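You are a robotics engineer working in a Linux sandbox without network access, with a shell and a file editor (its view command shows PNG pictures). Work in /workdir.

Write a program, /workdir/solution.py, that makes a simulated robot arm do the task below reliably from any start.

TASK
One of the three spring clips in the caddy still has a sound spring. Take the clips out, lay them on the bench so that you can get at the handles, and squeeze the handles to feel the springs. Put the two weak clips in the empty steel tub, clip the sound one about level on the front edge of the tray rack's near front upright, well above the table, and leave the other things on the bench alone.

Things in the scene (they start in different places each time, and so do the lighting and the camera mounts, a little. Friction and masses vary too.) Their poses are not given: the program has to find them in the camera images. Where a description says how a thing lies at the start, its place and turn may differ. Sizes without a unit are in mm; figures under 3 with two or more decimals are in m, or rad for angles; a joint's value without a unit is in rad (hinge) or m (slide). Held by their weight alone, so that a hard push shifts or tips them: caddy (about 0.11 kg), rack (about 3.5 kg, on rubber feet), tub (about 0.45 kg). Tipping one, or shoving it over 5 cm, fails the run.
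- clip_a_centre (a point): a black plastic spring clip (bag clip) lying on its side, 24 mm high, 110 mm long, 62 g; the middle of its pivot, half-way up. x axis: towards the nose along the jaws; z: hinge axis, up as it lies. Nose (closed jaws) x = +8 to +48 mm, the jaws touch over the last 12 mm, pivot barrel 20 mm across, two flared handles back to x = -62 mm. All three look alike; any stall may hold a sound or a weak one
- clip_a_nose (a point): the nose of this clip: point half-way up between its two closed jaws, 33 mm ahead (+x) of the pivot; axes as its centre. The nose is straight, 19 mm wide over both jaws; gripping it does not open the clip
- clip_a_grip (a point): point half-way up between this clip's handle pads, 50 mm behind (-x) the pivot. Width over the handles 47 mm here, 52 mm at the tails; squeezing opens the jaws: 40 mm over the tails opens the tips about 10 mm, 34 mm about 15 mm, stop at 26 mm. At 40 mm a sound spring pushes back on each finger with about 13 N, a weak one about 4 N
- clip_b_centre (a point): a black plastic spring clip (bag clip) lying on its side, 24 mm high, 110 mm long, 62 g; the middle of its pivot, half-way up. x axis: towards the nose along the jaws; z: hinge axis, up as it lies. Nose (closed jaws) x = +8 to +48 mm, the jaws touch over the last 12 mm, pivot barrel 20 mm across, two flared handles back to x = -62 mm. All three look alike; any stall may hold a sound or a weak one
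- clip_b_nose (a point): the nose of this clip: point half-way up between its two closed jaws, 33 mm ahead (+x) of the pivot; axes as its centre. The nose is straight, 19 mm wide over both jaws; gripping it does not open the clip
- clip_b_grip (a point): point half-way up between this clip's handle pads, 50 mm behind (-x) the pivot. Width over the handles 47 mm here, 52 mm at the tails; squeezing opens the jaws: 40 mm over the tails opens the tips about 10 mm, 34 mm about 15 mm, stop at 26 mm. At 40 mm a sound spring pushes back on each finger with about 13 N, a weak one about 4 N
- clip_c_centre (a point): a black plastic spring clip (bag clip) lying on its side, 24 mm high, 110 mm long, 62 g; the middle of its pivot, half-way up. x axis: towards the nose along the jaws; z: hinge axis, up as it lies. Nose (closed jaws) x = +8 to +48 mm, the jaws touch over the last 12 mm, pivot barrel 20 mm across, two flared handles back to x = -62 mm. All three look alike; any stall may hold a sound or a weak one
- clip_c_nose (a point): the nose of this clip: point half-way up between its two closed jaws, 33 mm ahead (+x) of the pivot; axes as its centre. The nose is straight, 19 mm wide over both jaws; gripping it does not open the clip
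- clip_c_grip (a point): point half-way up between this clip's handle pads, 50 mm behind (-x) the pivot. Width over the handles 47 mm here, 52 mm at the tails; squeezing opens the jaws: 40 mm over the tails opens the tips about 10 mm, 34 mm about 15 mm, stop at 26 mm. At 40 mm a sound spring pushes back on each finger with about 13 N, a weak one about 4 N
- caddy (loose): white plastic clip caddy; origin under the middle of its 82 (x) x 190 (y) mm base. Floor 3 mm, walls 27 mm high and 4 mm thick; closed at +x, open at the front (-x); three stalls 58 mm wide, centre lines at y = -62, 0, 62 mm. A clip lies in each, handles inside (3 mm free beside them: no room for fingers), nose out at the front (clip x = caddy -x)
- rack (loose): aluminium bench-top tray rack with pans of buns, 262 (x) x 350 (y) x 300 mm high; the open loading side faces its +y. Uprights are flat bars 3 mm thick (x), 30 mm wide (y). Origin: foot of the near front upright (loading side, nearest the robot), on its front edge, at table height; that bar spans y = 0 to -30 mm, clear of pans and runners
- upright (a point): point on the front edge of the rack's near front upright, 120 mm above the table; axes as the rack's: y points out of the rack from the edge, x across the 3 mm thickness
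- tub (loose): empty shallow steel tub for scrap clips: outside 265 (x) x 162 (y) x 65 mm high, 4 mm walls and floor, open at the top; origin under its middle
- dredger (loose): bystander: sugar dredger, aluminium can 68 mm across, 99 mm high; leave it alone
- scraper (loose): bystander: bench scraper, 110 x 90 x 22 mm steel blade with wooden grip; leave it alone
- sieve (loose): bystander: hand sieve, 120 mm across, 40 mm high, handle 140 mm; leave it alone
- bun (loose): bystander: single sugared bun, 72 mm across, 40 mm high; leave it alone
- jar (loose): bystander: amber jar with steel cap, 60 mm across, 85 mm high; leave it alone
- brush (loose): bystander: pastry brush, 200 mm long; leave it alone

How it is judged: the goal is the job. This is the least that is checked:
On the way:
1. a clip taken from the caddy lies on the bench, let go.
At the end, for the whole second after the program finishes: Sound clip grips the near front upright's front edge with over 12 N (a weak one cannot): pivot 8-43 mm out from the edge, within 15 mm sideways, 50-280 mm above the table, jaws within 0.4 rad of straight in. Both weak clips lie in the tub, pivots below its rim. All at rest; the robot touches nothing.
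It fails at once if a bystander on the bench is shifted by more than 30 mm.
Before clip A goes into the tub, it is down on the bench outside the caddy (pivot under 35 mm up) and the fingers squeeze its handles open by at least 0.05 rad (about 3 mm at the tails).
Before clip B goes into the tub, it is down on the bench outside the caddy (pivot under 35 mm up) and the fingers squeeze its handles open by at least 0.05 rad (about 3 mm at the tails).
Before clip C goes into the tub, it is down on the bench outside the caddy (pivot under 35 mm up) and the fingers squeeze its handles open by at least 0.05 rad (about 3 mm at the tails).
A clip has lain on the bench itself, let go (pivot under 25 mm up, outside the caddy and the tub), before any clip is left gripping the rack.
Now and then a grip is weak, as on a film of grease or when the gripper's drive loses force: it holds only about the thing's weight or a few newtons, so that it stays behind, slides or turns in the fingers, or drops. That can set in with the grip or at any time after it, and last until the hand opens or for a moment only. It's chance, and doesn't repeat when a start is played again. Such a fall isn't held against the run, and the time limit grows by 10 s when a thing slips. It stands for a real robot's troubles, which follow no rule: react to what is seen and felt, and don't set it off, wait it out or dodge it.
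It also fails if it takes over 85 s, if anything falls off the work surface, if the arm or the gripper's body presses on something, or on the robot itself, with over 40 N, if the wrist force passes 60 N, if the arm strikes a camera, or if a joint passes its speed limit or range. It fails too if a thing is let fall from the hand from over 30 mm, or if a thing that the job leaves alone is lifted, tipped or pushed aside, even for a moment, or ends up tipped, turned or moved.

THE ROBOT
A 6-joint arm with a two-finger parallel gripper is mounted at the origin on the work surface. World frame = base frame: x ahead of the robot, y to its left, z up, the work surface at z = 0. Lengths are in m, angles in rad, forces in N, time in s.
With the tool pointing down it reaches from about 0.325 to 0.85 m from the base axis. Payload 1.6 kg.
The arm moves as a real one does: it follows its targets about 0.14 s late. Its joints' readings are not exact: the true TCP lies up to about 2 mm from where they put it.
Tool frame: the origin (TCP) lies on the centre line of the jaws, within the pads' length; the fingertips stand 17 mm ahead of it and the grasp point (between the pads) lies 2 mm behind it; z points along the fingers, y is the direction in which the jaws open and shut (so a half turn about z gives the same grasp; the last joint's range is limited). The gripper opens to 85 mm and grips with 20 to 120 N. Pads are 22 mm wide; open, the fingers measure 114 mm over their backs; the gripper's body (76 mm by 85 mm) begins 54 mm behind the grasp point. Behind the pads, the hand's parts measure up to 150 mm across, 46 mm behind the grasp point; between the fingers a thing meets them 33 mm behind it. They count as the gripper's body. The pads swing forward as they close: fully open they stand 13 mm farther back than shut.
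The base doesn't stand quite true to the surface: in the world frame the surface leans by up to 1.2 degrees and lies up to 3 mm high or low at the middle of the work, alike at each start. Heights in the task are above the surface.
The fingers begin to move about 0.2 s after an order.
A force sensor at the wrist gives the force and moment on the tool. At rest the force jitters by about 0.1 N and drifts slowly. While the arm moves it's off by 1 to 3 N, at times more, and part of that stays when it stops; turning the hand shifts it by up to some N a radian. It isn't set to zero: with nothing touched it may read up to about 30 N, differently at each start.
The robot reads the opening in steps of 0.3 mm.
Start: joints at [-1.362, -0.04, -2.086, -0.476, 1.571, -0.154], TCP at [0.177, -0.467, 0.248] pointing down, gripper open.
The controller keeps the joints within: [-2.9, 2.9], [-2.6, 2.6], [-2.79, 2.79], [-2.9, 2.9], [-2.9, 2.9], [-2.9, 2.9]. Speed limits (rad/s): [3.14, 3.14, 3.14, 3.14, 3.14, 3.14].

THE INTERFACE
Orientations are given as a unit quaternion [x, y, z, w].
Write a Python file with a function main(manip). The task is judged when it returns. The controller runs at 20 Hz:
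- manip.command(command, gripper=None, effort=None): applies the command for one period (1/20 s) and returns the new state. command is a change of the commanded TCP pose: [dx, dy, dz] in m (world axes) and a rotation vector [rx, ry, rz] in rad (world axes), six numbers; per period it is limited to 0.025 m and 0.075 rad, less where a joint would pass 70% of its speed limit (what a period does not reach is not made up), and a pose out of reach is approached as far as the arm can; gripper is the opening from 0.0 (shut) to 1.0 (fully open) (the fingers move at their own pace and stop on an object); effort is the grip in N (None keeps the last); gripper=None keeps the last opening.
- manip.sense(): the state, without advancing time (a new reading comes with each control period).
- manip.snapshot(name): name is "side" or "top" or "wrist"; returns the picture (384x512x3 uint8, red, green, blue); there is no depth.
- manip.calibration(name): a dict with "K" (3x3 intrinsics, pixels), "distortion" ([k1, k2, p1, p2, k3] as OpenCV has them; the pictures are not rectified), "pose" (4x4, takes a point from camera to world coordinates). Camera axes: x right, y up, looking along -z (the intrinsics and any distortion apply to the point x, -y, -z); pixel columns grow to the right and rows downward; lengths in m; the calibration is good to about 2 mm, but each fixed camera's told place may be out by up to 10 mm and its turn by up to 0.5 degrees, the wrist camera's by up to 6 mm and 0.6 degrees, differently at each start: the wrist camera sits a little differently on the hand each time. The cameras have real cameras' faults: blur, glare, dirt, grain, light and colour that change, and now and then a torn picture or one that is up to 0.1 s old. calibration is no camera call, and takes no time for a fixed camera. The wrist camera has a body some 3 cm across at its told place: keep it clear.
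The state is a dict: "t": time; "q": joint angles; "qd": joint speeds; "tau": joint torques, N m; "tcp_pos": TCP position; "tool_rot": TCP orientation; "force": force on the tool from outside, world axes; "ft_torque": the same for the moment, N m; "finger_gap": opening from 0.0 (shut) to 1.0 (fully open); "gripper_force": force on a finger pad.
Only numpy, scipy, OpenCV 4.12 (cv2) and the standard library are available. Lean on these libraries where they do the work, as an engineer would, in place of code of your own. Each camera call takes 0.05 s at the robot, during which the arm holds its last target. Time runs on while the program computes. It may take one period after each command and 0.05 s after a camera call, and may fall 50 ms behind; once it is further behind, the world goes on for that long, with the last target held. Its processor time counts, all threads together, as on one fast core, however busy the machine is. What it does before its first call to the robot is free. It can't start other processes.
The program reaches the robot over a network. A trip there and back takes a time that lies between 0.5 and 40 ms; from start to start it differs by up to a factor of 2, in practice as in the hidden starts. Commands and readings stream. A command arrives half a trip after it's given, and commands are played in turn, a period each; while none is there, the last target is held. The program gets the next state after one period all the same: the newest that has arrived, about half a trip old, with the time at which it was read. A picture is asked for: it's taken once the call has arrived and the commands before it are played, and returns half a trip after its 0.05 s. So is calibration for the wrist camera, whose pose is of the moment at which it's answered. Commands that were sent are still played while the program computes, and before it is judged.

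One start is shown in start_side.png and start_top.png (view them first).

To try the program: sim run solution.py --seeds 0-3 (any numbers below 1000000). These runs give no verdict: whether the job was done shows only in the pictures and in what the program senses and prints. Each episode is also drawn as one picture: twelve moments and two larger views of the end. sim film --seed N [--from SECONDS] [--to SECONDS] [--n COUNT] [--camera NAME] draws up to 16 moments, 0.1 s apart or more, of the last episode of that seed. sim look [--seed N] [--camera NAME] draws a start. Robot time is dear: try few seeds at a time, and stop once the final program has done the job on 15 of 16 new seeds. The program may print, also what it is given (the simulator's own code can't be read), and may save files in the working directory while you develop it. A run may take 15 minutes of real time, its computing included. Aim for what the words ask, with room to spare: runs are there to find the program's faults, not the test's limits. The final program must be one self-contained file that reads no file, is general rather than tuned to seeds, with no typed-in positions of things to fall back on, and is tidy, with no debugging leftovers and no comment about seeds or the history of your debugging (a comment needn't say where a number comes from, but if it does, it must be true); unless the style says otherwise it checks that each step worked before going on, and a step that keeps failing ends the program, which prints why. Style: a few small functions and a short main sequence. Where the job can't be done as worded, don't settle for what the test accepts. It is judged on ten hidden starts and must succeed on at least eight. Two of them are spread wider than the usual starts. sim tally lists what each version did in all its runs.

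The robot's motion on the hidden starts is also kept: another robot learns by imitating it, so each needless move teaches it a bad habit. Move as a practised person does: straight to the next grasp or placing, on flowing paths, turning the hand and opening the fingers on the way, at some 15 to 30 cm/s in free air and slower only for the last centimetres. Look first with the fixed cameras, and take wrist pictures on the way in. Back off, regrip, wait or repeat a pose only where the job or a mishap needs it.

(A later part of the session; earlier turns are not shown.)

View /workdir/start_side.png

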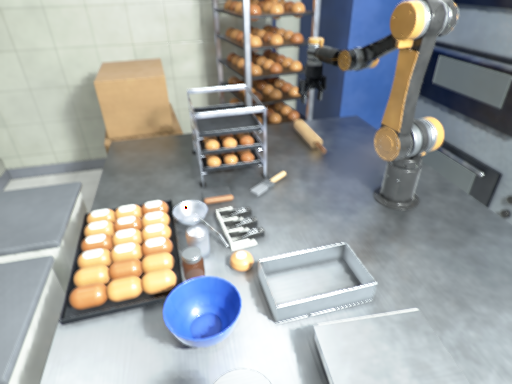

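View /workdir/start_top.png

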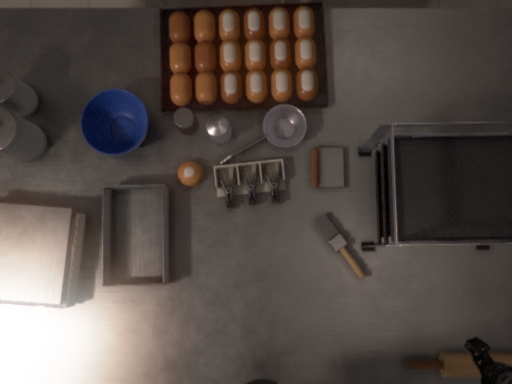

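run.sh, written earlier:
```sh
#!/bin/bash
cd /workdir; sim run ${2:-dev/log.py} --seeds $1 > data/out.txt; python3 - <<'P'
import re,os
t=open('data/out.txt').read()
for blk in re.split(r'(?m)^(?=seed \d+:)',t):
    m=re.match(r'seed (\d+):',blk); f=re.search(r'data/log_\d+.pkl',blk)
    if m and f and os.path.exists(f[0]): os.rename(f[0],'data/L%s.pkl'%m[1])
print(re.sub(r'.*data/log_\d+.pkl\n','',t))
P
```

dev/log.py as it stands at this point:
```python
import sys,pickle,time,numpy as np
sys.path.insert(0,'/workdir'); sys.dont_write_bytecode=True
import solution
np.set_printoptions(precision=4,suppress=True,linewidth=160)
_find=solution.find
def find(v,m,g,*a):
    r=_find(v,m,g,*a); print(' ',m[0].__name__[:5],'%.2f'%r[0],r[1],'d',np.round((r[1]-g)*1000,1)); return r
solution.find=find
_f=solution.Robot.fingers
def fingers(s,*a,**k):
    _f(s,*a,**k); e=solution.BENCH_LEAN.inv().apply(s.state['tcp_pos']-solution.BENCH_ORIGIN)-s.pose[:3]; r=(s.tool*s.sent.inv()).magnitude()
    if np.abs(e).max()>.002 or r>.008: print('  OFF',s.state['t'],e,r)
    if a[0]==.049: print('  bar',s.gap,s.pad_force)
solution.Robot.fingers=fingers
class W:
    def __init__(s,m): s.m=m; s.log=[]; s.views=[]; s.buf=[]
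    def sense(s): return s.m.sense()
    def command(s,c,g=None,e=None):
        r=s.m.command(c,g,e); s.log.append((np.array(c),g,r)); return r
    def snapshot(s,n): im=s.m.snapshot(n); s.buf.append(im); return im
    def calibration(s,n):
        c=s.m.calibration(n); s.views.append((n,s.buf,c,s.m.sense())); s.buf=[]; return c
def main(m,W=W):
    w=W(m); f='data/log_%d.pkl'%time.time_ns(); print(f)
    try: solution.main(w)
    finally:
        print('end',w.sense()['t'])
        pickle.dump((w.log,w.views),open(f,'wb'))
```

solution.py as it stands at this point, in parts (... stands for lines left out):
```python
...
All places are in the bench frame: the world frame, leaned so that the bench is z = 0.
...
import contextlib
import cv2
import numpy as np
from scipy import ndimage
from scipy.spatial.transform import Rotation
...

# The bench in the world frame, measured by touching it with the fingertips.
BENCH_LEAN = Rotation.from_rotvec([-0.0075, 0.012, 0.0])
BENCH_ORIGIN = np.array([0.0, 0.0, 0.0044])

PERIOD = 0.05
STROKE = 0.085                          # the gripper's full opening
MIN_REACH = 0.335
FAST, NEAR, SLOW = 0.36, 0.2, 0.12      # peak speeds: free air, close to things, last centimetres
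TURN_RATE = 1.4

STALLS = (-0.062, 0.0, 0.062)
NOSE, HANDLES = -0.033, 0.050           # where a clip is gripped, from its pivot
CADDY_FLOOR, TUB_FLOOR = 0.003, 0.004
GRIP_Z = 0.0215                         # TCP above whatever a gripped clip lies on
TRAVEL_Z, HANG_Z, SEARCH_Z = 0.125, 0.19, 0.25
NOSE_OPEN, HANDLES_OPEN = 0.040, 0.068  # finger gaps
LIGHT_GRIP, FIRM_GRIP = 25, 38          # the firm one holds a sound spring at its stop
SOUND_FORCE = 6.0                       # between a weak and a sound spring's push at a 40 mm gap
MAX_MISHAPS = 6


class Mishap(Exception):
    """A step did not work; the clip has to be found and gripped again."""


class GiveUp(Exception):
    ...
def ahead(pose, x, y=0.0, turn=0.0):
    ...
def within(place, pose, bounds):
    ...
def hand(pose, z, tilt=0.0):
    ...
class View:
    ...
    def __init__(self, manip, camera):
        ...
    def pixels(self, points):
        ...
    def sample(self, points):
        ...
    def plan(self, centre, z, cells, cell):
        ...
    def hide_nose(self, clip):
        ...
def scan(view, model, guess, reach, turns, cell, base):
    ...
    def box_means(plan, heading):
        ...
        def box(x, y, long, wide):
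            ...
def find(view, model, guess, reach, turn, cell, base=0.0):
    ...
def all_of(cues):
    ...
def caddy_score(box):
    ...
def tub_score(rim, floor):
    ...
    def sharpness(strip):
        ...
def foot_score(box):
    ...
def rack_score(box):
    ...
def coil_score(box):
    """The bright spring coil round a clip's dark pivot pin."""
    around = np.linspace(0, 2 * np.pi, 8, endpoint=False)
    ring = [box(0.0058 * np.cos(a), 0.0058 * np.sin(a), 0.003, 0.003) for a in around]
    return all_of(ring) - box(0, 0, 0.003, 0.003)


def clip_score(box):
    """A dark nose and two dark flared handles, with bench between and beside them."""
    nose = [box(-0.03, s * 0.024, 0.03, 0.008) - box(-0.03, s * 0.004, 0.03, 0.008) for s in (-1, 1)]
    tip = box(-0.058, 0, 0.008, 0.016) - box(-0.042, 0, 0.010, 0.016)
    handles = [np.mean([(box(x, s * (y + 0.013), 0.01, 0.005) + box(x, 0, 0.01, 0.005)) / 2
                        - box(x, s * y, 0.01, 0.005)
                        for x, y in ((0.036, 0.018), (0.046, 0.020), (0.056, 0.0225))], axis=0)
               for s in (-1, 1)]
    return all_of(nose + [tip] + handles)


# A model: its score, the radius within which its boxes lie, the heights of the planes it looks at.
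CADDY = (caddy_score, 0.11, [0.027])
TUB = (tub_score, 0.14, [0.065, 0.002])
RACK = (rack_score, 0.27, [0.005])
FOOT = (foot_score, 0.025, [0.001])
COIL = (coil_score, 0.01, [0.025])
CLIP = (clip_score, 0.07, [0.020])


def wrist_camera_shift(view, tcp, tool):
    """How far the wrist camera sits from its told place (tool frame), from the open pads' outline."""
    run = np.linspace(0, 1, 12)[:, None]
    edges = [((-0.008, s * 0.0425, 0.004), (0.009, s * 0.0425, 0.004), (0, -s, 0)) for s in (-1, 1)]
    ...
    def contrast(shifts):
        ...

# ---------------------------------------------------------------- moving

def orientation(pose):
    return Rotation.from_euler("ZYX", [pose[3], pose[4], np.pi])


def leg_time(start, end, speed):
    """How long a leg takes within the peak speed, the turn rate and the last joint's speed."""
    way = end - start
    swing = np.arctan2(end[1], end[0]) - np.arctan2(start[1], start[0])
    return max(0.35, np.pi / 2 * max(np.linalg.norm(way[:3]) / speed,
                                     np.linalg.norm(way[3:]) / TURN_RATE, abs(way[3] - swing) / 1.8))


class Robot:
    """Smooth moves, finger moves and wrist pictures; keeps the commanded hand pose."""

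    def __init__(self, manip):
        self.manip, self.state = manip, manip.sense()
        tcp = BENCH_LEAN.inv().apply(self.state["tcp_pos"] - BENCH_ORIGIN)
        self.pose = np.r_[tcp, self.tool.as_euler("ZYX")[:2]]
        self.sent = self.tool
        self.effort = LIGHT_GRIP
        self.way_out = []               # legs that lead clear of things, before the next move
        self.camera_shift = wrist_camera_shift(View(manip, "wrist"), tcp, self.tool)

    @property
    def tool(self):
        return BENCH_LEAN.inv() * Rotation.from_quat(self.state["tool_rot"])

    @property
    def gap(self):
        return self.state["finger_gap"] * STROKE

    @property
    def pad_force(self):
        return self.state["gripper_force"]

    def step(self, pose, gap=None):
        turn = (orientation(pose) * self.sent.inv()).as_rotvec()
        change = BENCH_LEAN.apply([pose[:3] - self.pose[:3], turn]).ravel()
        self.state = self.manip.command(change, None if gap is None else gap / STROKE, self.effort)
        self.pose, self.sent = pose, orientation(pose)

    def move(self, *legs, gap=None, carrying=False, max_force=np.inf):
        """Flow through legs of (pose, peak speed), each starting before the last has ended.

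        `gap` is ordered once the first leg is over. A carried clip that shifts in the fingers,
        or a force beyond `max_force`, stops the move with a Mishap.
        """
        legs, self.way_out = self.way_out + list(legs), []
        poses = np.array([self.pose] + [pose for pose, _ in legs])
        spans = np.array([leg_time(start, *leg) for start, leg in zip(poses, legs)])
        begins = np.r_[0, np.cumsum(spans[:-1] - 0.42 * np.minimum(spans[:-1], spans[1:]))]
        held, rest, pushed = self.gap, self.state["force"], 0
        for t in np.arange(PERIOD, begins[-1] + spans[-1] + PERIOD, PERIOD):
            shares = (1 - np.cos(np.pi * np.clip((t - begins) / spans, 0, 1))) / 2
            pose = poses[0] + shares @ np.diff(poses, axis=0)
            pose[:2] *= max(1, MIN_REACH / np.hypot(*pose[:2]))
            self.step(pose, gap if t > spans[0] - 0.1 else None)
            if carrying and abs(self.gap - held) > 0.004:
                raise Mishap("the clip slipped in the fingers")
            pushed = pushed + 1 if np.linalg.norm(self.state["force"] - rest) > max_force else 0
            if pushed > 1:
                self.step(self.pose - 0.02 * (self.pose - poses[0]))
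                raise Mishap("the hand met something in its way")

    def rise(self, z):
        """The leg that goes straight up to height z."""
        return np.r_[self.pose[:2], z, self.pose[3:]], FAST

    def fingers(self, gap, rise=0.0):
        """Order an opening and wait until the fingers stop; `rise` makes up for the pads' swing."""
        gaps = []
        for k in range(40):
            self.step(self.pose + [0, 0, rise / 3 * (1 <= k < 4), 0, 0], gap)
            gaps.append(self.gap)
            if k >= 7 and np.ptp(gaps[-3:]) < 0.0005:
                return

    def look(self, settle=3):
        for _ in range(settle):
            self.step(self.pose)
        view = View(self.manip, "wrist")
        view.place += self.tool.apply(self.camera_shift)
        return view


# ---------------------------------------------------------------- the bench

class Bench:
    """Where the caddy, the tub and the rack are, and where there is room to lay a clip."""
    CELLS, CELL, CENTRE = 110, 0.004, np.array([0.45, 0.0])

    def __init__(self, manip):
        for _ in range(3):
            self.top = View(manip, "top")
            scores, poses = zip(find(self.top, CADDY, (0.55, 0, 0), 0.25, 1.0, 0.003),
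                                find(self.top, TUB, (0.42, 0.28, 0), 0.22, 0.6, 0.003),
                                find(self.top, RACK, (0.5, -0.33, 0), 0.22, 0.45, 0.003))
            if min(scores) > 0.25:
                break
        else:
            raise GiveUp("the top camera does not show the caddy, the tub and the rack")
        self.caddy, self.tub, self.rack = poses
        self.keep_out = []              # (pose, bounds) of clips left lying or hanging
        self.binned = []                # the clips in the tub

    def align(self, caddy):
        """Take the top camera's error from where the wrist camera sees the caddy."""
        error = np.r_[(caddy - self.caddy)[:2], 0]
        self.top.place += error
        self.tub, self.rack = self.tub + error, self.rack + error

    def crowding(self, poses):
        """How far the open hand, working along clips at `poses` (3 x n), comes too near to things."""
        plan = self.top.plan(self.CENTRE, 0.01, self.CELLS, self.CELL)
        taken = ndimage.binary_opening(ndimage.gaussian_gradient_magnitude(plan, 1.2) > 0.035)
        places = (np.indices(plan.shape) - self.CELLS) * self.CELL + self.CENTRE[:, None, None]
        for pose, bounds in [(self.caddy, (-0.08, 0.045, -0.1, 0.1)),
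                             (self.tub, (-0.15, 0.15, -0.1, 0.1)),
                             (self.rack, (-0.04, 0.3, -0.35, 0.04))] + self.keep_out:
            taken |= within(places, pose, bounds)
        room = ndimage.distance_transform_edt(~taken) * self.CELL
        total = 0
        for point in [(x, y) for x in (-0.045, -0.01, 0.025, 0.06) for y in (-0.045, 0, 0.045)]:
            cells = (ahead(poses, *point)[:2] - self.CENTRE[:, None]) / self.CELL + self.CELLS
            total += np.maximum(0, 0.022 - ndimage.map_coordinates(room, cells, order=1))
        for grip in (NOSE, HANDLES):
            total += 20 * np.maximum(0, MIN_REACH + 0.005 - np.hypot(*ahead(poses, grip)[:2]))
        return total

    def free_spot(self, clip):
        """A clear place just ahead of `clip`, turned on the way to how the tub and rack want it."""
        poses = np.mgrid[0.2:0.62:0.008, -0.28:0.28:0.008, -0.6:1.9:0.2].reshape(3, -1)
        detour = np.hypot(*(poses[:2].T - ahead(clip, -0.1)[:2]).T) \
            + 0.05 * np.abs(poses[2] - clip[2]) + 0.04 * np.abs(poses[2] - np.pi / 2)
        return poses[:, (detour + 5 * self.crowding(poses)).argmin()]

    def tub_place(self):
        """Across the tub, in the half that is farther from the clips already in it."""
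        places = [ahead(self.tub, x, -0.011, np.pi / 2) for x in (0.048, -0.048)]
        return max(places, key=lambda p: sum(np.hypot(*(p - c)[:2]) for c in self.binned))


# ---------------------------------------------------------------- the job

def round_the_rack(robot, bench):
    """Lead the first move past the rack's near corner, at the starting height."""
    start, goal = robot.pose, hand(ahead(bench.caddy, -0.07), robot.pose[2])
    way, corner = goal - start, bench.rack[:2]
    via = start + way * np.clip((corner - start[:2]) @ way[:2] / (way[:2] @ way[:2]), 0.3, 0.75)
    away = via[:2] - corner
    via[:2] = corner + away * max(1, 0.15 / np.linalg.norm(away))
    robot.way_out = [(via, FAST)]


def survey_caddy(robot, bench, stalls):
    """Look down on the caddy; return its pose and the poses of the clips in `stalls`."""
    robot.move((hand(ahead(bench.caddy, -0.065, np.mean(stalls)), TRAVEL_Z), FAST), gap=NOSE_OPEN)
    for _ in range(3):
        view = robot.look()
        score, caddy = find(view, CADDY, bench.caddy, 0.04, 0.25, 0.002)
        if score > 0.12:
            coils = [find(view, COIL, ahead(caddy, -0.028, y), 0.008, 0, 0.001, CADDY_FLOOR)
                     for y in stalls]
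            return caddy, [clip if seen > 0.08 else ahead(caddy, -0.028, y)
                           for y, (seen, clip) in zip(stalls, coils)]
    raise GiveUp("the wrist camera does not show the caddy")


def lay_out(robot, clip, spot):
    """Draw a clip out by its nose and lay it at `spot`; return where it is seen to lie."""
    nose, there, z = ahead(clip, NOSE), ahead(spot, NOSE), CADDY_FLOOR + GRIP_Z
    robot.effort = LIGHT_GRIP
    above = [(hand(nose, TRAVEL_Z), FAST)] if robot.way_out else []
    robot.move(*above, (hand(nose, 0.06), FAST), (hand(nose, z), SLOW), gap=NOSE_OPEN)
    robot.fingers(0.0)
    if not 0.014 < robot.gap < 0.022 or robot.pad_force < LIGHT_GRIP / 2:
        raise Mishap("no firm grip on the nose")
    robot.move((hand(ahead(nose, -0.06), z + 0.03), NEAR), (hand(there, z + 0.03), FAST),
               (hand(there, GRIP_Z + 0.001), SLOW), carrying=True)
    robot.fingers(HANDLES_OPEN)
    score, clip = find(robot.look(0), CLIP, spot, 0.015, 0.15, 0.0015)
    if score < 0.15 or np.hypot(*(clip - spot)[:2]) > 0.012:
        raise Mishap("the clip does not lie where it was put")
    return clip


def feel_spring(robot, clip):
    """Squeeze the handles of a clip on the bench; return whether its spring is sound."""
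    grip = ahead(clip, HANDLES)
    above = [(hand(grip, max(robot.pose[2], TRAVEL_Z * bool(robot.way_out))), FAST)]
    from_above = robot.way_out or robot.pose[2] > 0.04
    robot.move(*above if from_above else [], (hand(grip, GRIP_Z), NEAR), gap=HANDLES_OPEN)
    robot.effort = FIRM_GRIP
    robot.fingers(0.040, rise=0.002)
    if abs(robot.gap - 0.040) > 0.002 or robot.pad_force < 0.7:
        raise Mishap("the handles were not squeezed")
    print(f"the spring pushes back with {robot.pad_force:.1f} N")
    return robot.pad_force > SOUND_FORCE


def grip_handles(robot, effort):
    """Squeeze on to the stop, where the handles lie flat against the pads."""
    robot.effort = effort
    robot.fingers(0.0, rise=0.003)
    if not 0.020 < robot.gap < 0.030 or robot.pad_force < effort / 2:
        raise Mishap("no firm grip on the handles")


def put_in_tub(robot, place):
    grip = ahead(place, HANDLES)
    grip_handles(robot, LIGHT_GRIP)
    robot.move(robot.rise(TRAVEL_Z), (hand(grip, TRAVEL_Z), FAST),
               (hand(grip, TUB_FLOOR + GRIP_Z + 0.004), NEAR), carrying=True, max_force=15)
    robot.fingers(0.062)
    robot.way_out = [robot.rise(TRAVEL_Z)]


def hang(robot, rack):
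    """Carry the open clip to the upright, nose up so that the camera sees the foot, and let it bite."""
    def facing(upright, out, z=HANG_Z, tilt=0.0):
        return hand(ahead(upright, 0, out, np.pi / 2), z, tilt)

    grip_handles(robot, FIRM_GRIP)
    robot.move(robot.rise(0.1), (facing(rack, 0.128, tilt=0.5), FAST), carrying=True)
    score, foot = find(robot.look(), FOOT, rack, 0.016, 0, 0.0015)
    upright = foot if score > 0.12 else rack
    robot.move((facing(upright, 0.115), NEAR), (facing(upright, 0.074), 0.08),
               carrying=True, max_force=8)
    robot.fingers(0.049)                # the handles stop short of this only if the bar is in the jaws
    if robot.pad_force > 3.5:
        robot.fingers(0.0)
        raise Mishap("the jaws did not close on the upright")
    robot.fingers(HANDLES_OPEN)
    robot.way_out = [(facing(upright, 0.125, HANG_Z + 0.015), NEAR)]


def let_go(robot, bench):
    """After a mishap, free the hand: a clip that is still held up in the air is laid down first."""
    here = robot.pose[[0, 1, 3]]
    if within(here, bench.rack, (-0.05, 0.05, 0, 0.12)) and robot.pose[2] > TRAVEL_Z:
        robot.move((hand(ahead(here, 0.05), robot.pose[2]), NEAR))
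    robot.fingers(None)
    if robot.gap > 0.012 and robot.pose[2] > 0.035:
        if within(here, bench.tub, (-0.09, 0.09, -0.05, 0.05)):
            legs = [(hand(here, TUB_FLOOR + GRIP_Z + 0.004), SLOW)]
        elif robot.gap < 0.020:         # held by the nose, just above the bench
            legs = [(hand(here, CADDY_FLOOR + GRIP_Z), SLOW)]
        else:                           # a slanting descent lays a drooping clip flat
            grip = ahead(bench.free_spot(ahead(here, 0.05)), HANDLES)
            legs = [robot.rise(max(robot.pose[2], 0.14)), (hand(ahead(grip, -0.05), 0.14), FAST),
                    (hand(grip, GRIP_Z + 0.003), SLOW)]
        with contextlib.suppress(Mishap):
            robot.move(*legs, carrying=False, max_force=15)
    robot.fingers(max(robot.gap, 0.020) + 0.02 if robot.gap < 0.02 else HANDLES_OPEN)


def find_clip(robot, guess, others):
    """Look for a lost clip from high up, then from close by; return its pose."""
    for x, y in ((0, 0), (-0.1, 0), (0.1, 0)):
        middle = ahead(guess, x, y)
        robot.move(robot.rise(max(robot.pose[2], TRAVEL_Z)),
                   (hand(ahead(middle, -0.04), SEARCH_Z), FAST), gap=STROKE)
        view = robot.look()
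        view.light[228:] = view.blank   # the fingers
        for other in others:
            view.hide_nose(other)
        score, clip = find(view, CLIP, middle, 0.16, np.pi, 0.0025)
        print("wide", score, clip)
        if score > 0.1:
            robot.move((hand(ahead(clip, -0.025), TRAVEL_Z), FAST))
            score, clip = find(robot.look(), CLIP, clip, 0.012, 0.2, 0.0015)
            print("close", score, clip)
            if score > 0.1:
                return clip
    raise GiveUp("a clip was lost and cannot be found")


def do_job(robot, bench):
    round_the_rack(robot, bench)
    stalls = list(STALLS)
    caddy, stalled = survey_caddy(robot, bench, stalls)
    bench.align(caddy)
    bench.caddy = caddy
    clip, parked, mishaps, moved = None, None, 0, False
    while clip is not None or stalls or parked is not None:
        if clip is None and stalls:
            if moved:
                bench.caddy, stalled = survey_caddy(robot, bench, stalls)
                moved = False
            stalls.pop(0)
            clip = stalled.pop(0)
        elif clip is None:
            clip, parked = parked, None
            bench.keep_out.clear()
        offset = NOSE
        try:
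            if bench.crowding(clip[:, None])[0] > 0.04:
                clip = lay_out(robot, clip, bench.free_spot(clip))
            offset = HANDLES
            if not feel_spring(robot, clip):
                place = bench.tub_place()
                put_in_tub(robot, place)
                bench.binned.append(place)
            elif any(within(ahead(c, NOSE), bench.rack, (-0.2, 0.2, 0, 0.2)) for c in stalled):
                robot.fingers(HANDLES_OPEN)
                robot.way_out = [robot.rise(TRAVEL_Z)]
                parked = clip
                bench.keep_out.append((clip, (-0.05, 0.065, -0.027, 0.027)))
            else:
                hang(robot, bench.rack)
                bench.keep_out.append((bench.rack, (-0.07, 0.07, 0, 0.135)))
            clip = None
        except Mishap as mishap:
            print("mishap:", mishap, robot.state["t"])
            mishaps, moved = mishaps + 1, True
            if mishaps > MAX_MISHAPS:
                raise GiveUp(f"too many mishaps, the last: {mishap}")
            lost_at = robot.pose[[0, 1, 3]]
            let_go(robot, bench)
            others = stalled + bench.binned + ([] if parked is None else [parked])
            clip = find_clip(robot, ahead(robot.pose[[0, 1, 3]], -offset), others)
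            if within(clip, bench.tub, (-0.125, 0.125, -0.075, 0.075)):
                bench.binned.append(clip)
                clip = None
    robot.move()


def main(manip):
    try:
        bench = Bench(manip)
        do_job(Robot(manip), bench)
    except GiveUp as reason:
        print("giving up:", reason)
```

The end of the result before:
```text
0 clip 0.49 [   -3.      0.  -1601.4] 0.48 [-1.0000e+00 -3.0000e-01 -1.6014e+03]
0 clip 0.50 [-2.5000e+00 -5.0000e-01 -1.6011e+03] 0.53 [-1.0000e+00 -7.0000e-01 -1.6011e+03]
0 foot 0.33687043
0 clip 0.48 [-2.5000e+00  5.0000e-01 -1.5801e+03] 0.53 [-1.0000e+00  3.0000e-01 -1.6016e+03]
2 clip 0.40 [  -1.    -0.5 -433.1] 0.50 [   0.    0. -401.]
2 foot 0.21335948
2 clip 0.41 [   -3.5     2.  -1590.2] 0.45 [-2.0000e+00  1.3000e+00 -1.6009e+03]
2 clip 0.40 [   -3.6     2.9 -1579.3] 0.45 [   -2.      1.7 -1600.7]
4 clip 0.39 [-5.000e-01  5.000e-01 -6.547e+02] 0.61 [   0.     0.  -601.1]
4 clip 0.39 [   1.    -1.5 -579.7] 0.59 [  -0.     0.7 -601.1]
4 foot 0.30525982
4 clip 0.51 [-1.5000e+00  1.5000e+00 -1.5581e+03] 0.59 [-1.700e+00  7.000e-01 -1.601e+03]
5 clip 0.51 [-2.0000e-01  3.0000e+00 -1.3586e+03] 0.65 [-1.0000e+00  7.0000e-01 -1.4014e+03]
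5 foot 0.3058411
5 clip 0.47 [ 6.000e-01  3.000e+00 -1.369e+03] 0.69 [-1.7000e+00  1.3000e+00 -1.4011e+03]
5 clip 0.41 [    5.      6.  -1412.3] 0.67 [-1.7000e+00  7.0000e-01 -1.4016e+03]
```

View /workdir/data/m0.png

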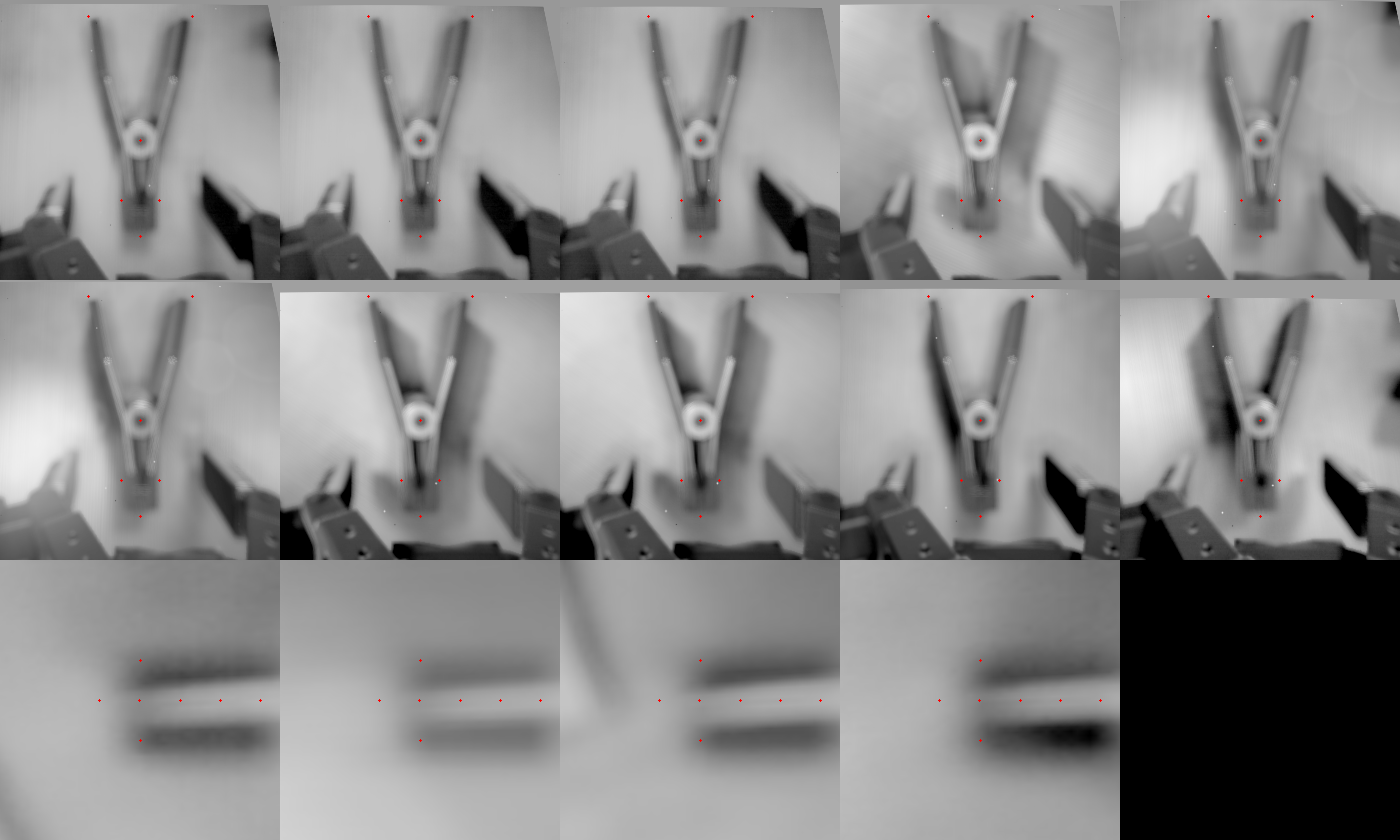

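```bash
cd /workdir; python3 - <<'E'
s=open('solution.py').read()
s=s.replace("MIN_REACH = 0.335\n","MIN_REACH = 0.338\n")
s=s.replace("TURN_RATE = 1.4\n","CLIMB_RATE, TURN_RATE = 0.24, 1.4       # near the base, a faster climb outruns the wrist joint\n")
s=s.replace("MAX_MISHAPS = 6\n","ATTEMPTS = 4\n")
a=s.index('def clip_score'); b=s.index('# A model:')
s=s[:a]+'''def clip_score(box, top):
    """A dark nose and two dark flared handles, with bench between and beside them, and the coil."""
    nose = [box(-0.03, s * 0.022, 0.03, 0.008) - box(-0.03, s * 0.004, 0.03, 0.008) for s in (-1, 1)]
    tip = box(-0.056, 0, 0.008, 0.016) - box(-0.040, 0, 0.010, 0.016)
    handles = [np.mean([(box(x, s * (y + 0.013), 0.01, 0.005) + box(x, 0, 0.01, 0.005)) / 2
                        - box(x, s * y, 0.01, 0.005)
                        for x, y in ((0.036, 0.0175), (0.046, 0.0195), (0.056, 0.022))], axis=0)
               for s in (-1, 1)]
    shape = all_of(nose + [tip] + handles)
    return shape + np.clip(coil_score(top), 0, 2 * np.maximum(shape, 0))


'''+s[b:]
s=s.replace("COIL = (coil_score, 0.01, [0.025])","COIL = (coil_score, 0.01, [0.027])").replace("CLIP = (clip_score, 0.07, [0.020])","CLIP = (clip_score, 0.07, [0.022, 0.027])")
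s=s[:s.index('def leg_time')]+'''def leg_time(start, end, speed):
    """How long a leg takes within its peak speed and the speeds that the joints can follow."""
    way = end - start
    swing = np.arctan2(end[1], end[0]) - np.arctan2(start[1], start[0])
    times = (np.linalg.norm(way[:3]) / speed, abs(way[2]) / CLIMB_RATE,
             np.linalg.norm(way[3:]) / TURN_RATE, abs(way[3] - swing) / 1.8)
    return max(0.35, np.pi / 2 * max(times))


class Robot:
    """Smooth moves, finger moves and wrist pictures; keeps the commanded hand pose."""

    def __init__(self, manip):
        self.manip, self.state = manip, manip.sense()
        self.pose, self.sent = np.r_[self.tcp, self.tool.as_euler("ZYX")[:2]], self.tool
        self.effort = LIGHT_GRIP
        self.grip_point = NOSE          # where along the clip the hand last took hold
        self.way_out = []               # legs that lead clear of things, ahead of the next move
        self.camera_shift = wrist_camera_shift(View(manip, "wrist"), self.tcp, self.tool)

    @property
    def tcp(self):
        return BENCH_LEAN.inv().apply(self.state["tcp_pos"] - BENCH_ORIGIN)

    @property
    def tool(self):
        return BENCH_LEAN.inv() * Rotation.from_quat(self.state["tool_rot"])

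    @property
    def gap(self):
        return self.state["finger_gap"] * STROKE

    @property
    def here(self):
        return self.pose[[0, 1, 3]]

    def step(self, pose, gap=None):
        turn = (orientation(pose) * self.sent.inv()).as_rotvec()
        change = BENCH_LEAN.apply([pose[:3] - self.pose[:3], turn]).ravel()
        self.state = self.manip.command(change, None if gap is None else gap / STROKE, self.effort)
        self.pose, self.sent = pose, orientation(pose)

    def move(self, *legs, gap=None, min_grip=None, max_force=np.inf):
        """Flow through legs of (pose, peak speed), each starting before the last has ended.

        `gap` is ordered once the way out is over. With `min_grip`, a carried clip is watched.
        A slip, or a force beyond `max_force`, stops the move with a Mishap.
        """
        leaving, legs, self.way_out = len(self.way_out), self.way_out + list(legs), []
        poses = np.array([self.pose] + [pose for pose, _ in legs])
        spans = np.array([leg_time(start, *leg) for start, leg in zip(poses, legs)])
        begins = np.r_[0, np.cumsum(spans[:-1] - 0.42 * np.minimum(spans[:-1], spans[1:]))]
        held, rest, troubled = self.gap, self.state["force"], 0
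        for t in np.arange(PERIOD, begins[-1] + spans[-1] + PERIOD, PERIOD):
            shares = (1 - np.cos(np.pi * np.clip((t - begins) / spans, 0, 1))) / 2
            pose = poses[0] + shares @ np.diff(poses, axis=0)
            pose[:2] *= max(1, MIN_REACH / np.hypot(*pose[:2]))
            self.step(pose, gap if np.all(shares[:leaving] == 1) else None)
            slipped = min_grip is not None and (abs(self.gap - held) > 0.004
                                                or self.state["gripper_force"] < min_grip)
            blocked = np.linalg.norm(self.state["force"] - rest) > max_force
            troubled = troubled + 1 if slipped or blocked else 0
            if troubled > 1:
                if blocked:
                    self.step(np.r_[self.tcp, self.pose[3:]])
                raise Mishap("something is in the way" if blocked else "the clip slipped")

    def rise(self, z):
        """The leg that goes straight up or down to height z."""
        return np.r_[self.pose[:2], z, self.pose[3:]], FAST

    def descend(self, pose, z, gap):
        self.move((hand(pose, z + 0.04), FAST), (hand(pose, z), SLOW), gap=gap)

    def fingers(self, gap, rise=0.0):
        """Order an opening, wait until the fingers stop and return the force on a pad.

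        The hand lifts by `rise` meanwhile, to make up for the pads' swing.
        """
        gaps, forces = [], []
        for k in range(40):
            self.step(self.pose + [0, 0, rise / 3 * (1 <= k < 4), 0, 0], gap)
            gaps.append(self.gap)
            forces.append(self.state["gripper_force"])
            if k >= 7 and np.ptp(gaps[-3:]) < 0.0005:
                break
        if np.linalg.norm(self.tcp - self.pose[:3]) > 0.004:    # the controller dropped some motion
            self.pose = np.r_[self.tcp, self.pose[3:]]
        return np.median(forces[-3:])

    def wait(self, periods):
        for _ in range(periods):
            self.step(self.pose)

    def look(self, settle=3):
        self.wait(settle)
        view = View(self.manip, "wrist")
        view.place += self.tool.apply(self.camera_shift)
        return view


# ---------------------------------------------------------------- the bench

class Bench:
    """Where the caddy, the tub, the rack and the clips are, and where there is room to lay a clip."""
    CELLS, CELL, CENTRE = 110, 0.004, np.array([0.45, 0.0])

    def __init__(self, manip):
        for _ in range(ATTEMPTS):
            self.top = View(manip, "top")
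            scores, poses = zip(find(self.top, CADDY, (0.55, 0, 0), 0.25, 1.0, 0.003),
                                find(self.top, TUB, (0.42, 0.28, 0), 0.22, 0.6, 0.003),
                                find(self.top, RACK, (0.5, -0.33, 0), 0.22, 0.45, 0.003))
            if min(scores) > 0.25:
                break
        else:
            raise GiveUp("the top camera does not show the caddy, the tub and the rack")
        self.caddy, self.tub, self.rack = poses
        self.stalls = list(STALLS)      # the stalls still to be emptied, nearest the rack first
        self.binned, self.parked = [], []
        self.hung = False

    def stalled(self):
        return [ahead(self.caddy, STALL_PIVOT, y) for y in self.stalls]

    def place_caddy(self, caddy):
        """Take the caddy's pose from the wrist camera; the first time, it shows the top one's error."""
        if len(self.stalls) == len(STALLS):
            error = np.r_[(caddy - self.caddy)[:2], 0]
            self.top.place += error
            self.tub, self.rack = self.tub + error, self.rack + error
        self.caddy = caddy

    def in_tub(self, pose):
        return within(pose, self.tub, (-0.128, 0.128, -0.077, 0.077))

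    def crowding(self, poses):
        """How far the open hand, working along clips at `poses` (3 x n), comes too near to things."""
        plan = self.top.plan(self.CENTRE, 0.01, self.CELLS, self.CELL)
        taken = ndimage.binary_opening(ndimage.gaussian_gradient_magnitude(plan, 1.2) > 0.035)
        places = (np.indices(plan.shape) - self.CELLS) * self.CELL + self.CENTRE[:, None, None]
        solids = [(self.caddy, (-0.08, 0.045, -0.1, 0.1)), (self.tub, (-0.15, 0.15, -0.1, 0.1)),
                  (self.rack, (-0.04, 0.3, -0.35, 0.04))]
        solids += [(clip, (-0.05, 0.065, -0.027, 0.027)) for clip in self.parked]
        solids += [(self.rack, (-0.07, 0.07, 0, 0.135))] if self.hung else []
        for pose, bounds in solids:
            taken |= within(places, pose, bounds)
        room = ndimage.distance_transform_edt(~taken) * self.CELL
        total = 0
        for point in [(x, y) for x in (-0.045, -0.01, 0.025, 0.06) for y in (-0.045, 0, 0.045)]:
            cells = (ahead(poses, *point)[:2] - self.CENTRE[:, None]) / self.CELL + self.CELLS
            total += np.maximum(0, 0.022 - ndimage.map_coordinates(room, cells, order=1))
        return total

    def free_spot(self, clip):
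        """A clear place just ahead of `clip`, turned on the way to how the tub and rack want it."""
        poses = np.mgrid[0.2:0.62:0.008, -0.28:0.28:0.008, -0.6:1.9:0.2].reshape(3, -1)
        reach = np.min([np.hypot(*ahead(poses, x)[:2]) for x in (NOSE, 0, HANDLES)], axis=0)
        poses = poses[:, reach > MIN_REACH + 0.008]
        detour = (np.hypot(*(poses[:2].T - ahead(clip, -0.1)[:2]).T)
                  + 0.05 * np.abs(poses[2] - clip[2]) + 0.04 * np.abs(poses[2] - np.pi / 2))
        return poses[:, (detour + 5 * self.crowding(poses)).argmin()]

    def tub_place(self):
        """Across the tub, in the half that is farther from the clips already in it."""
        places = [ahead(self.tub, x, -0.011, np.pi / 2) for x in (0.048, -0.048)]
        return max(places, key=lambda p: sum(np.hypot(*(p - c)[:2]) for c in self.binned))


# ---------------------------------------------------------------- the steps

def round_the_rack(robot, bench):
    """Lead the first move past the rack's near corner, at the starting height."""
    start, corner = robot.pose, bench.rack[:2]
    way = hand(ahead(bench.caddy, -0.065, -0.03), start[2]) - start
    via = start + way * np.clip((corner - start[:2]) @ way[:2] / (way[:2] @ way[:2]), 0.3, 0.75)
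    away = via[:2] - corner
    via[:2] = corner + away * max(1, 0.15 / np.linalg.norm(away))
    robot.way_out = [(via, FAST)]


def next_in_caddy(robot, bench):
    """Look down on the caddy on the way in; return the pose of the clip in the next stall."""
    y = bench.stalls[0]
    robot.move((hand(ahead(bench.caddy, -0.065, 0.6 * y), TRAVEL_Z), FAST), gap=NOSE_OPEN)
    for _ in range(ATTEMPTS):
        view = robot.look()
        score, caddy = find(view, CADDY, bench.caddy, 0.045, 0.3, 0.002)
        if score > 0.15:
            break
    else:
        raise GiveUp("the wrist camera does not show the caddy")
    bench.place_caddy(caddy)
    bench.stalls.pop(0)
    seated = ahead(caddy, STALL_PIVOT, y)
    score, coil = find(view, COIL, seated, 0.01, 0, 0.001, CADDY_FLOOR)
    if score < 0.15:
        return seated
    to_tails = ahead(seated, 0.062) - coil      # the stall keeps the tails on its centre line
    return np.r_[coil[:2], np.arctan2(to_tails[1], to_tails[0])]


def close_on(robot, order, gaps, min_force, reopen, rise=0.0):
    """Close the fingers and return the pad force; a grip that feels wrong is taken once more."""
    for _ in range(2):
        force = robot.fingers(order, rise)
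        if gaps[0] < robot.gap < gaps[1] and force > min_force:
            return force
        felt = f"the grip feels wrong: {force:.1f} N at {1000 * robot.gap:.0f} mm"
        robot.fingers(reopen, -rise)
    raise Mishap(felt)


def lay_out(robot, bench, clip):
    """Draw a clip out by its nose and lay it on clear bench; return where it is seen to lie."""
    spot = bench.free_spot(clip)
    nose, there, z = ahead(clip, NOSE), ahead(spot, NOSE), CADDY_FLOOR + GRIP_Z
    pull = 0.06 if within(ahead(clip, HANDLES), bench.caddy, (-0.04, 0.04, -0.1, 0.1)) else 0.0
    robot.effort, robot.grip_point = LIGHT_GRIP, NOSE
    robot.descend(nose, z, NOSE_OPEN)
    close_on(robot, 0.0, (0.014, 0.022), LIGHT_GRIP / 2, NOSE_OPEN)
    robot.move((hand(ahead(nose, -pull), z + 0.03), NEAR), (hand(there, z + 0.03), FAST),
               (hand(there, GRIP_Z + 0.001), SLOW), min_grip=0)
    robot.fingers(HANDLES_OPEN)
    score, clip = find(robot.look(0), CLIP, spot, 0.015, 0.15, 0.0015)
    if score < 0.25 or not within(clip, spot, (-0.016, 0.016, -0.005, 0.005)):
        raise Mishap("the clip does not lie where it was put")
    return np.r_[clip[:2], spot[2]]


def spring_is_sound(robot):
    robot.effort, robot.grip_point = FIRM_GRIP, HANDLES
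    force = close_on(robot, 0.040, (0.038, 0.042), 0.7, HANDLES_OPEN, rise=0.002)
    print(f"the spring pushes back with {force:.1f} N")
    return force > SOUND_FORCE


def grip_handles(robot, effort):
    """Squeeze on to the stop, where the handles lie flat against the pads."""
    robot.effort = effort
    close_on(robot, 0.0, (0.020, 0.030), effort / 2, HANDLES_OPEN, rise=0.003)


def put_in_tub(robot, bench):
    place = bench.tub_place()
    grip = ahead(place, HANDLES)
    grip_handles(robot, LIGHT_GRIP)
    robot.move(robot.rise(TRAVEL_Z), (hand(grip, TRAVEL_Z), FAST),
               (hand(grip, TUB_FLOOR + GRIP_Z + 0.005), NEAR), min_grip=8, max_force=15)
    robot.fingers(0.062)
    robot.way_out = [robot.rise(TRAVEL_Z)]
    bench.binned.append(place)


def hang(robot, bench):
    """Carry the open clip to the upright, nose up so that the camera sees the foot, and let it bite."""
    def facing(upright, out, z=HANG_Z, tilt=0.0):
        return hand(ahead(upright, 0, out, np.pi / 2), z, tilt)

    grip_handles(robot, FIRM_GRIP)
    robot.move(robot.rise(0.1), (facing(bench.rack, 0.128, tilt=0.5), FAST), min_grip=8)
    score, foot = find(robot.look(), FOOT, bench.rack, 0.016, 0, 0.0015)
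    upright = foot if score > 0.1 else bench.rack
    if not 0.020 < robot.gap < 0.030:
        raise Mishap("the clip slipped")
    robot.move((facing(upright, 0.115), NEAR), (facing(upright, 0.075), 0.08),
               min_grip=8, max_force=8)
    if robot.fingers(0.049) > 3.5:      # only a bar in the jaws stops the handles short of this gap
        robot.fingers(0.0)
        raise Mishap("the jaws did not close on the upright")
    robot.fingers(HANDLES_OPEN)
    robot.way_out = [(facing(upright, 0.125, HANG_Z + 0.015), NEAR)]
    bench.hung = True


def park(robot, bench, clip):
    """Leave the sound clip lying for now: on the upright it would hang in the hand's way."""
    robot.fingers(HANDLES_OPEN)
    robot.way_out = [robot.rise(TRAVEL_Z)]
    bench.parked.append(clip)


# ---------------------------------------------------------------- after a mishap

def let_go(robot, bench):
    """Free the hand; a clip that is still held up in the air is laid down first."""
    z = robot.pose[2]
    if z > TRAVEL_Z and within(robot.here, bench.rack, (-0.05, 0.05, 0, 0.12)):
        robot.move((hand(ahead(robot.here, 0.05), z), NEAR))
    if robot.fingers(None) > 0.5 and robot.gap > 0.012 and z > 0.035:
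        legs = [(robot.rise(TUB_FLOOR + GRIP_Z + 0.003)[0], SLOW)]
        if z > 0.06:                    # a slanting descent lays a drooping clip flat
            grip = ahead(bench.free_spot(ahead(robot.here, 0.05)), HANDLES)
            legs = [robot.rise(max(z, 0.175)), (hand(ahead(grip, -0.07), 0.175), FAST),
                    (hand(grip, GRIP_Z + 0.004), SLOW)]
        with contextlib.suppress(Mishap):
            robot.move(*legs, max_force=15)
    robot.fingers(0.062 if robot.gap > 0.02 else NOSE_OPEN)
    robot.way_out = [robot.rise(max(robot.pose[2], TRAVEL_Z))]


def look_closely(robot, guess):
    """Hover over a loose clip; return its pose, or None if it is not there."""
    robot.move((hand(ahead(guess, -0.025), TRAVEL_Z), FAST), gap=HANDLES_OPEN)
    score, clip = find(robot.look(), CLIP, guess, 0.015, 0.25, 0.0015)
    return clip if score > 0.15 else None


def find_lost_clip(robot, bench):
    """Search from high up round the place where the clip was last held."""
    last = ahead(robot.here, -robot.grip_point)
    for shift in (0, -0.11, 0.11):
        middle = ahead(last, shift)
        robot.move((hand(ahead(middle, -0.045), SEARCH_Z), FAST), gap=HANDLES_OPEN)
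        view = robot.look()
        view.light[215:] = view.blank   # the rows that show the fingers
        for other in bench.stalled() + bench.binned + bench.parked:
            view.hide_nose(other)
        score, clip = find(view, CLIP, middle, 0.15, np.pi, 0.0025)
        if score > 0.15 and (bench.in_tub(clip) or (clip := look_closely(robot, clip)) is not None):
            return clip
    raise GiveUp("a clip was lost and cannot be found")


# ---------------------------------------------------------------- the job

def feel_and_deliver(robot, bench, clip):
    if bench.crowding(clip[:, None])[0] > 0.025:
        clip = lay_out(robot, bench, clip)
        robot.move((hand(ahead(clip, HANDLES), GRIP_Z), NEAR))
    else:
        robot.descend(ahead(clip, HANDLES), GRIP_Z, HANDLES_OPEN)
    if not spring_is_sound(robot):
        put_in_tub(robot, bench)
    elif bench.hung or bench.parked:
        raise GiveUp("a second spring feels sound")
    elif any(within(ahead(c, NOSE), bench.rack, (-0.2, 0.2, 0, 0.2)) for c in bench.stalled()):
        park(robot, bench, clip)
    else:
        hang(robot, bench)


def deal_with(robot, bench, clip):
    """See one clip through, starting again from wherever a mishap leaves it."""
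    for _ in range(ATTEMPTS):
        try:
            return feel_and_deliver(robot, bench, clip)
        except Mishap as mishap:
            print("mishap:", mishap)
        let_go(robot, bench)
        clip = find_lost_clip(robot, bench)
        if bench.in_tub(clip):
            return bench.binned.append(clip)
    raise GiveUp("one clip went wrong again and again")


def main(manip):
    try:
        bench, robot = Bench(manip), Robot(manip)
        round_the_rack(robot, bench)
        while bench.stalls:
            deal_with(robot, bench, next_in_caddy(robot, bench))
        if bench.parked:
            clip = look_closely(robot, bench.parked.pop())
            deal_with(robot, bench, find_lost_clip(robot, bench) if clip is None else clip)
        if robot.way_out:
            robot.move()
        robot.wait(4)
        print("done" if bench.hung else "no spring felt sound")
    except GiveUp as reason:
        print("giving up:", reason)
'''
s=s.replace("STALLS = (-0.062, 0.0, 0.062)\n","STALLS = (-0.062, 0.0, 0.062)\nSTALL_PIVOT = -0.028                    # a seated clip's pivot, along the caddy\n")
open('solution.py','w').write(s)
t=open('dev/log.py').read()
t=t.replace("    _f(s,*a,**k); e=","    F=_f(s,*a,**k); e=").replace("print('  bar',s.gap,s.pad_force)","print('  bar',round(F,1))\n    return F").replace("np.abs(e).max()>.002 or r>.008","np.abs(e).max()>.0028 or r>.012")
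t=t.replace("s.log.append((np.array(c),g,r)); return r","s.log.append((np.array(c),g,r))\n        if g is not None: s.g=g\n        return r")
open('dev/log.py','w').write(t)
E
python3 dev/t6.py 0 2 4 5 | cut -c1-70;  dev/run.sh 3,6,8,11
```

```text
0 clip 0.95 [-5.0000e-01 -0.0000e+00 -1.6014e+03] 0.48 [-3.0000e-01  0
0 clip 1.00 [-5.0000e-01 -5.0000e-01 -1.6118e+03] 0.53 [-3.0000e-01 -3
0 foot 0.33687043
0 clip 0.99 [-5.0000e-01  5.0000e-01 -1.5801e+03] 0.53 [-3.0000e-01  7
2 clip 0.89 [   0.5    0.5 -443.8] 0.50 [ 7.00e-01  3.00e-01 -4.01e+02
2 foot 0.21335948
2 clip 0.84 [-1.5000e+00  1.5000e+00 -1.5902e+03] 0.45 [-1.3000e+00  1
2 clip 0.83 [-1.5000e+00  2.0000e+00 -1.5793e+03] 0.45 [-1.3000e+00  2
4 clip 0.95 [   0.    0. -644.] 0.60 [ 3.000e-01  3.000e-01 -6.011e+02
4 clip 0.95 [ 5.000e-01  5.000e-01 -6.011e+02] 0.59 [ 3.000e-01  1.000
4 foot 0.30525982
4 clip 1.07 [-1.0000e+00  1.0000e+00 -1.5688e+03] 0.59 [-1.000e+00  1.
5 clip 1.12 [-5.00e-01  1.00e+00 -1.38e+03] 0.65 [-3.0000e-01  1.0000e
5 foot 0.3058411
5 clip 1.10 [-1.0000e+00  1.5000e+00 -1.4118e+03] 0.69 [-1.3000e+00  1
5 clip 0.88 [-0.0000e+00  1.0000e+00 -1.3801e+03] 0.67 [-1.0000e+00  1
seed 3: ran (29.49 s, 0.56 s of it while the program computed)
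  peaks (forces smoothed over 0.04 s; joint_speed as a share of its limit): {'wrist_N': 14.04, 'joint_speed': 0.51}
  printed:
      caddy 0.54 [ 0.4941 -0.0531  0.0409] d [-55.9 -53.1  40.9]
      tub_s 0.56 [0.4399 0.3553 0.075 ] d [19.9 75.3 75. ]
      rack_ 0.56 [ 0.4476 -0.1962 -0.0556] d [-52.4 133.8 -55.6]
      caddy 0.52 [ 0.4951 -0.0464  0.0409] d [1.1 6.7 0. ]
      coil_ 0.48 [ 0.4707 -0.1094  0.0409] d [1. 0. 0.]
      clip_ 0.99 [ 0.3446 -0.1135  1.6214] d [ 0.6 -1.5 21.4]
    the spring pushes back with 2.8 N
      caddy 0.32 [ 0.4944 -0.0457  0.0409] d [-0.7  0.6  0. ]
      coil_ 0.46 [ 0.4682 -0.0481  0.0409] d [ 1.7 -1.3  0. ]
      clip_ 1.03 [ 0.3368 -0.0972  1.4   ] d [ 0.8 -1.2  0. ]
    the spring pushes back with 11.0 N
      foot_ 0.29 [ 0.4478 -0.187  -0.0556] d [-0.9  2.6  0. ]
      bar 0.0
      caddy 0.10 [ 0.4539 -0.0231 -0.2591] d [ -40.5   22.6 -300. ]
      caddy 0.12 [ 0.4937 -0.0444  0.0409] d [-0.7  1.3  0. ]
      caddy 0.13 [ 0.4944 -0.0444  0.0409] d [-0.1  1.3  0. ]
      caddy 0.13 [ 0.4944 -0.0444  0.0409] d [-0.1  1.3  0. ]
    giving up: the wrist camera does not show the caddy
    end 28.1417
seed 6: ran (37.29 s, 0.57 s of it while the program computed)
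  peaks (forces smoothed over 0.04 s; joint_speed as a share of its limit): {'wrist_N': 6.79, 'joint_speed': 0.55}
  printed:
      caddy 0.62 [ 0.6073 -0.0173 -0.0545] d [ 57.3 -17.3 -54.5]
      tub_s 0.60 [0.3614 0.3045 0.1071] d [-58.6  24.5 107.1]
      rack_ 0.56 [ 0.5149 -0.3255  0.0333] d [14.9  4.5 33.3]
      caddy 0.65 [ 0.6094 -0.0154 -0.0545] d [2.1 1.9 0. ]
      coil_ 0.44 [ 0.5815 -0.0757 -0.0545] d [3.3 0.2 0. ]
      clip_ 1.05 [ 0.4395 -0.0715 -0.0536] d [ -0.5   0.5 -53.6]
    the spring pushes back with 2.6 N
      caddy 0.41 [ 0.6088 -0.0147 -0.0545] d [-0.6  0.7  0. ]
      coil_ 0.55 [ 0.5834 -0.0147 -0.0545] d [ 2.6 -1.5  0. ]
      clip_ 1.02 [ 0.44   -0.0085 -0.075 ] d [ -0.   -0.5 -75. ]
    the spring pushes back with 10.7 N
      foot_ 0.26 [ 0.513  -0.3252  0.0333] d [-3.9 -1.6  0. ]
      bar 0.0
      caddy 0.20 [ 0.6088 -0.0147 -0.0545] d [0. 0. 0.]
      coil_ 0.60 [ 0.5855  0.0476 -0.0545] d [ 1.3 -1.1  0. ]
      clip_ 1.07 [0.4558 0.047  1.3893] d [ -0.2  -1.  -10.7]
    the spring pushes back with 2.6 N
    done
    end 35.9833
seed 8: ran (38.14 s, 0.57 s of it while the program computed)
  peaks (forces smoothed over 0.04 s; joint_speed as a share of its limit): {'wrist_N': 10.52, 'joint_speed': 0.53}
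  printed:
      caddy 0.65 [ 0.5301 -0.0463 -0.2864] d [ -19.9  -46.3 -286.4]
      tub_s 0.57 [ 0.4009  0.2185 -0.2036] d [ -19.1  -61.5 -203.6]
      rack_ 0.57 [ 0.4588 -0.2497  0.0944] d [-41.2  80.3  94.4]
      caddy 0.58 [ 0.5293 -0.0425 -0.2955] d [-0.9  3.8 -9.1]
      coil_ 0.56 [ 0.4869 -0.0934 -0.2955] d [2.5 0.3 0. ]
      clip_ 1.19 [ 0.3596 -0.0649  1.1893] d [ -0.4  -0.9 -10.7]
    the spring pushes back with 2.6 N
      caddy 0.34 [ 0.5282 -0.0415 -0.2955] d [-1.1  1.   0. ]
      coil_ 0.61 [ 0.503  -0.0338 -0.2955] d [ 1.6 -0.5  0. ]
      clip_ 1.24 [ 0.3676 -0.0329  1.1786] d [ -0.4  -0.9 -21.4]
    the spring pushes back with 10.7 N
      foot_ 0.36 [ 0.4614 -0.2461  0.0944] d [ 3.5 -0.2  0. ]
      bar 0.3
      caddy 0.14 [ 0.5271 -0.0404 -0.2955] d [-1.1  1.   0. ]
      caddy 0.15 [ 0.5279 -0.04   -0.2955] d [-0.2  1.5  0. ]
      coil_ 0.69 [ 0.52    0.0244 -0.2955] d [ 0.8 -3.   0. ]
      clip_ 1.24 [ 0.3686 -0.0317  1.1786] d [  0.6   0.3 -21.4]
    the spring pushes back with 2.6 N
    done
    end 36.8333
seed 11: ran (39.99 s, 0.55 s of it while the program computed)
  peaks (forces smoothed over 0.04 s; joint_speed as a share of its limit): {'wrist_N': 8.3, 'joint_speed': 0.44}
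  printed:
      caddy 0.46 [ 0.4887 -0.0451 -0.5182] d [ -61.3  -45.1 -518.2]
      tub_s 0.49 [0.372  0.359  0.0321] d [-48.   79.   32.1]
      rack_ 0.42 [ 0.4507 -0.3478 -0.0556] d [-49.3 -17.8 -55.6]
      caddy 0.59 [ 0.4983 -0.043  -0.5273] d [ 9.7  2.2 -9.1]
      coil_ 0.53 [ 0.4446 -0.0823 -0.5273] d [1.7 0.2 0. ]
      clip_ 1.09 [0.3596 0.0311 1.2107] d [-0.4 -0.9 10.7]
    the spring pushes back with 2.7 N
      caddy 0.36 [ 0.4983 -0.043  -0.5182] d [0.  0.  9.1]
      coil_ 0.43 [ 0.4762 -0.03   -0.5182] d [ 2.2 -0.9  0. ]
      clip_ 1.13 [0.3677 0.0396 0.9893] d [ -0.3  -0.4 -10.7]
    the spring pushes back with 2.7 N
      caddy 0.20 [ 0.499  -0.0418 -0.5182] d [0.7 1.2 0. ]
      coil_ 0.56 [ 0.506   0.0229 -0.5182] d [ 0.6 -3.   0. ]
      clip_ 1.10 [0.4004 0.0877 0.9786] d [  0.4  -0.3 -21.4]
    the spring pushes back with 10.7 N
      foot_ 0.22 [ 0.463  -0.3442 -0.0556] d [2.6 1.4 0. ]
      bar 0.3
    done
    end 38.6833
seed 3 drawn, picture: /workdir/pics/film_36_3.png
seed 6 drawn, picture: /workdir/pics/film_36_6.png
seed 8 drawn, picture: /workdir/pics/film_36_8.png
seed 11 drawn, picture: /workdir/pics/film_36_11.png
4 run
```

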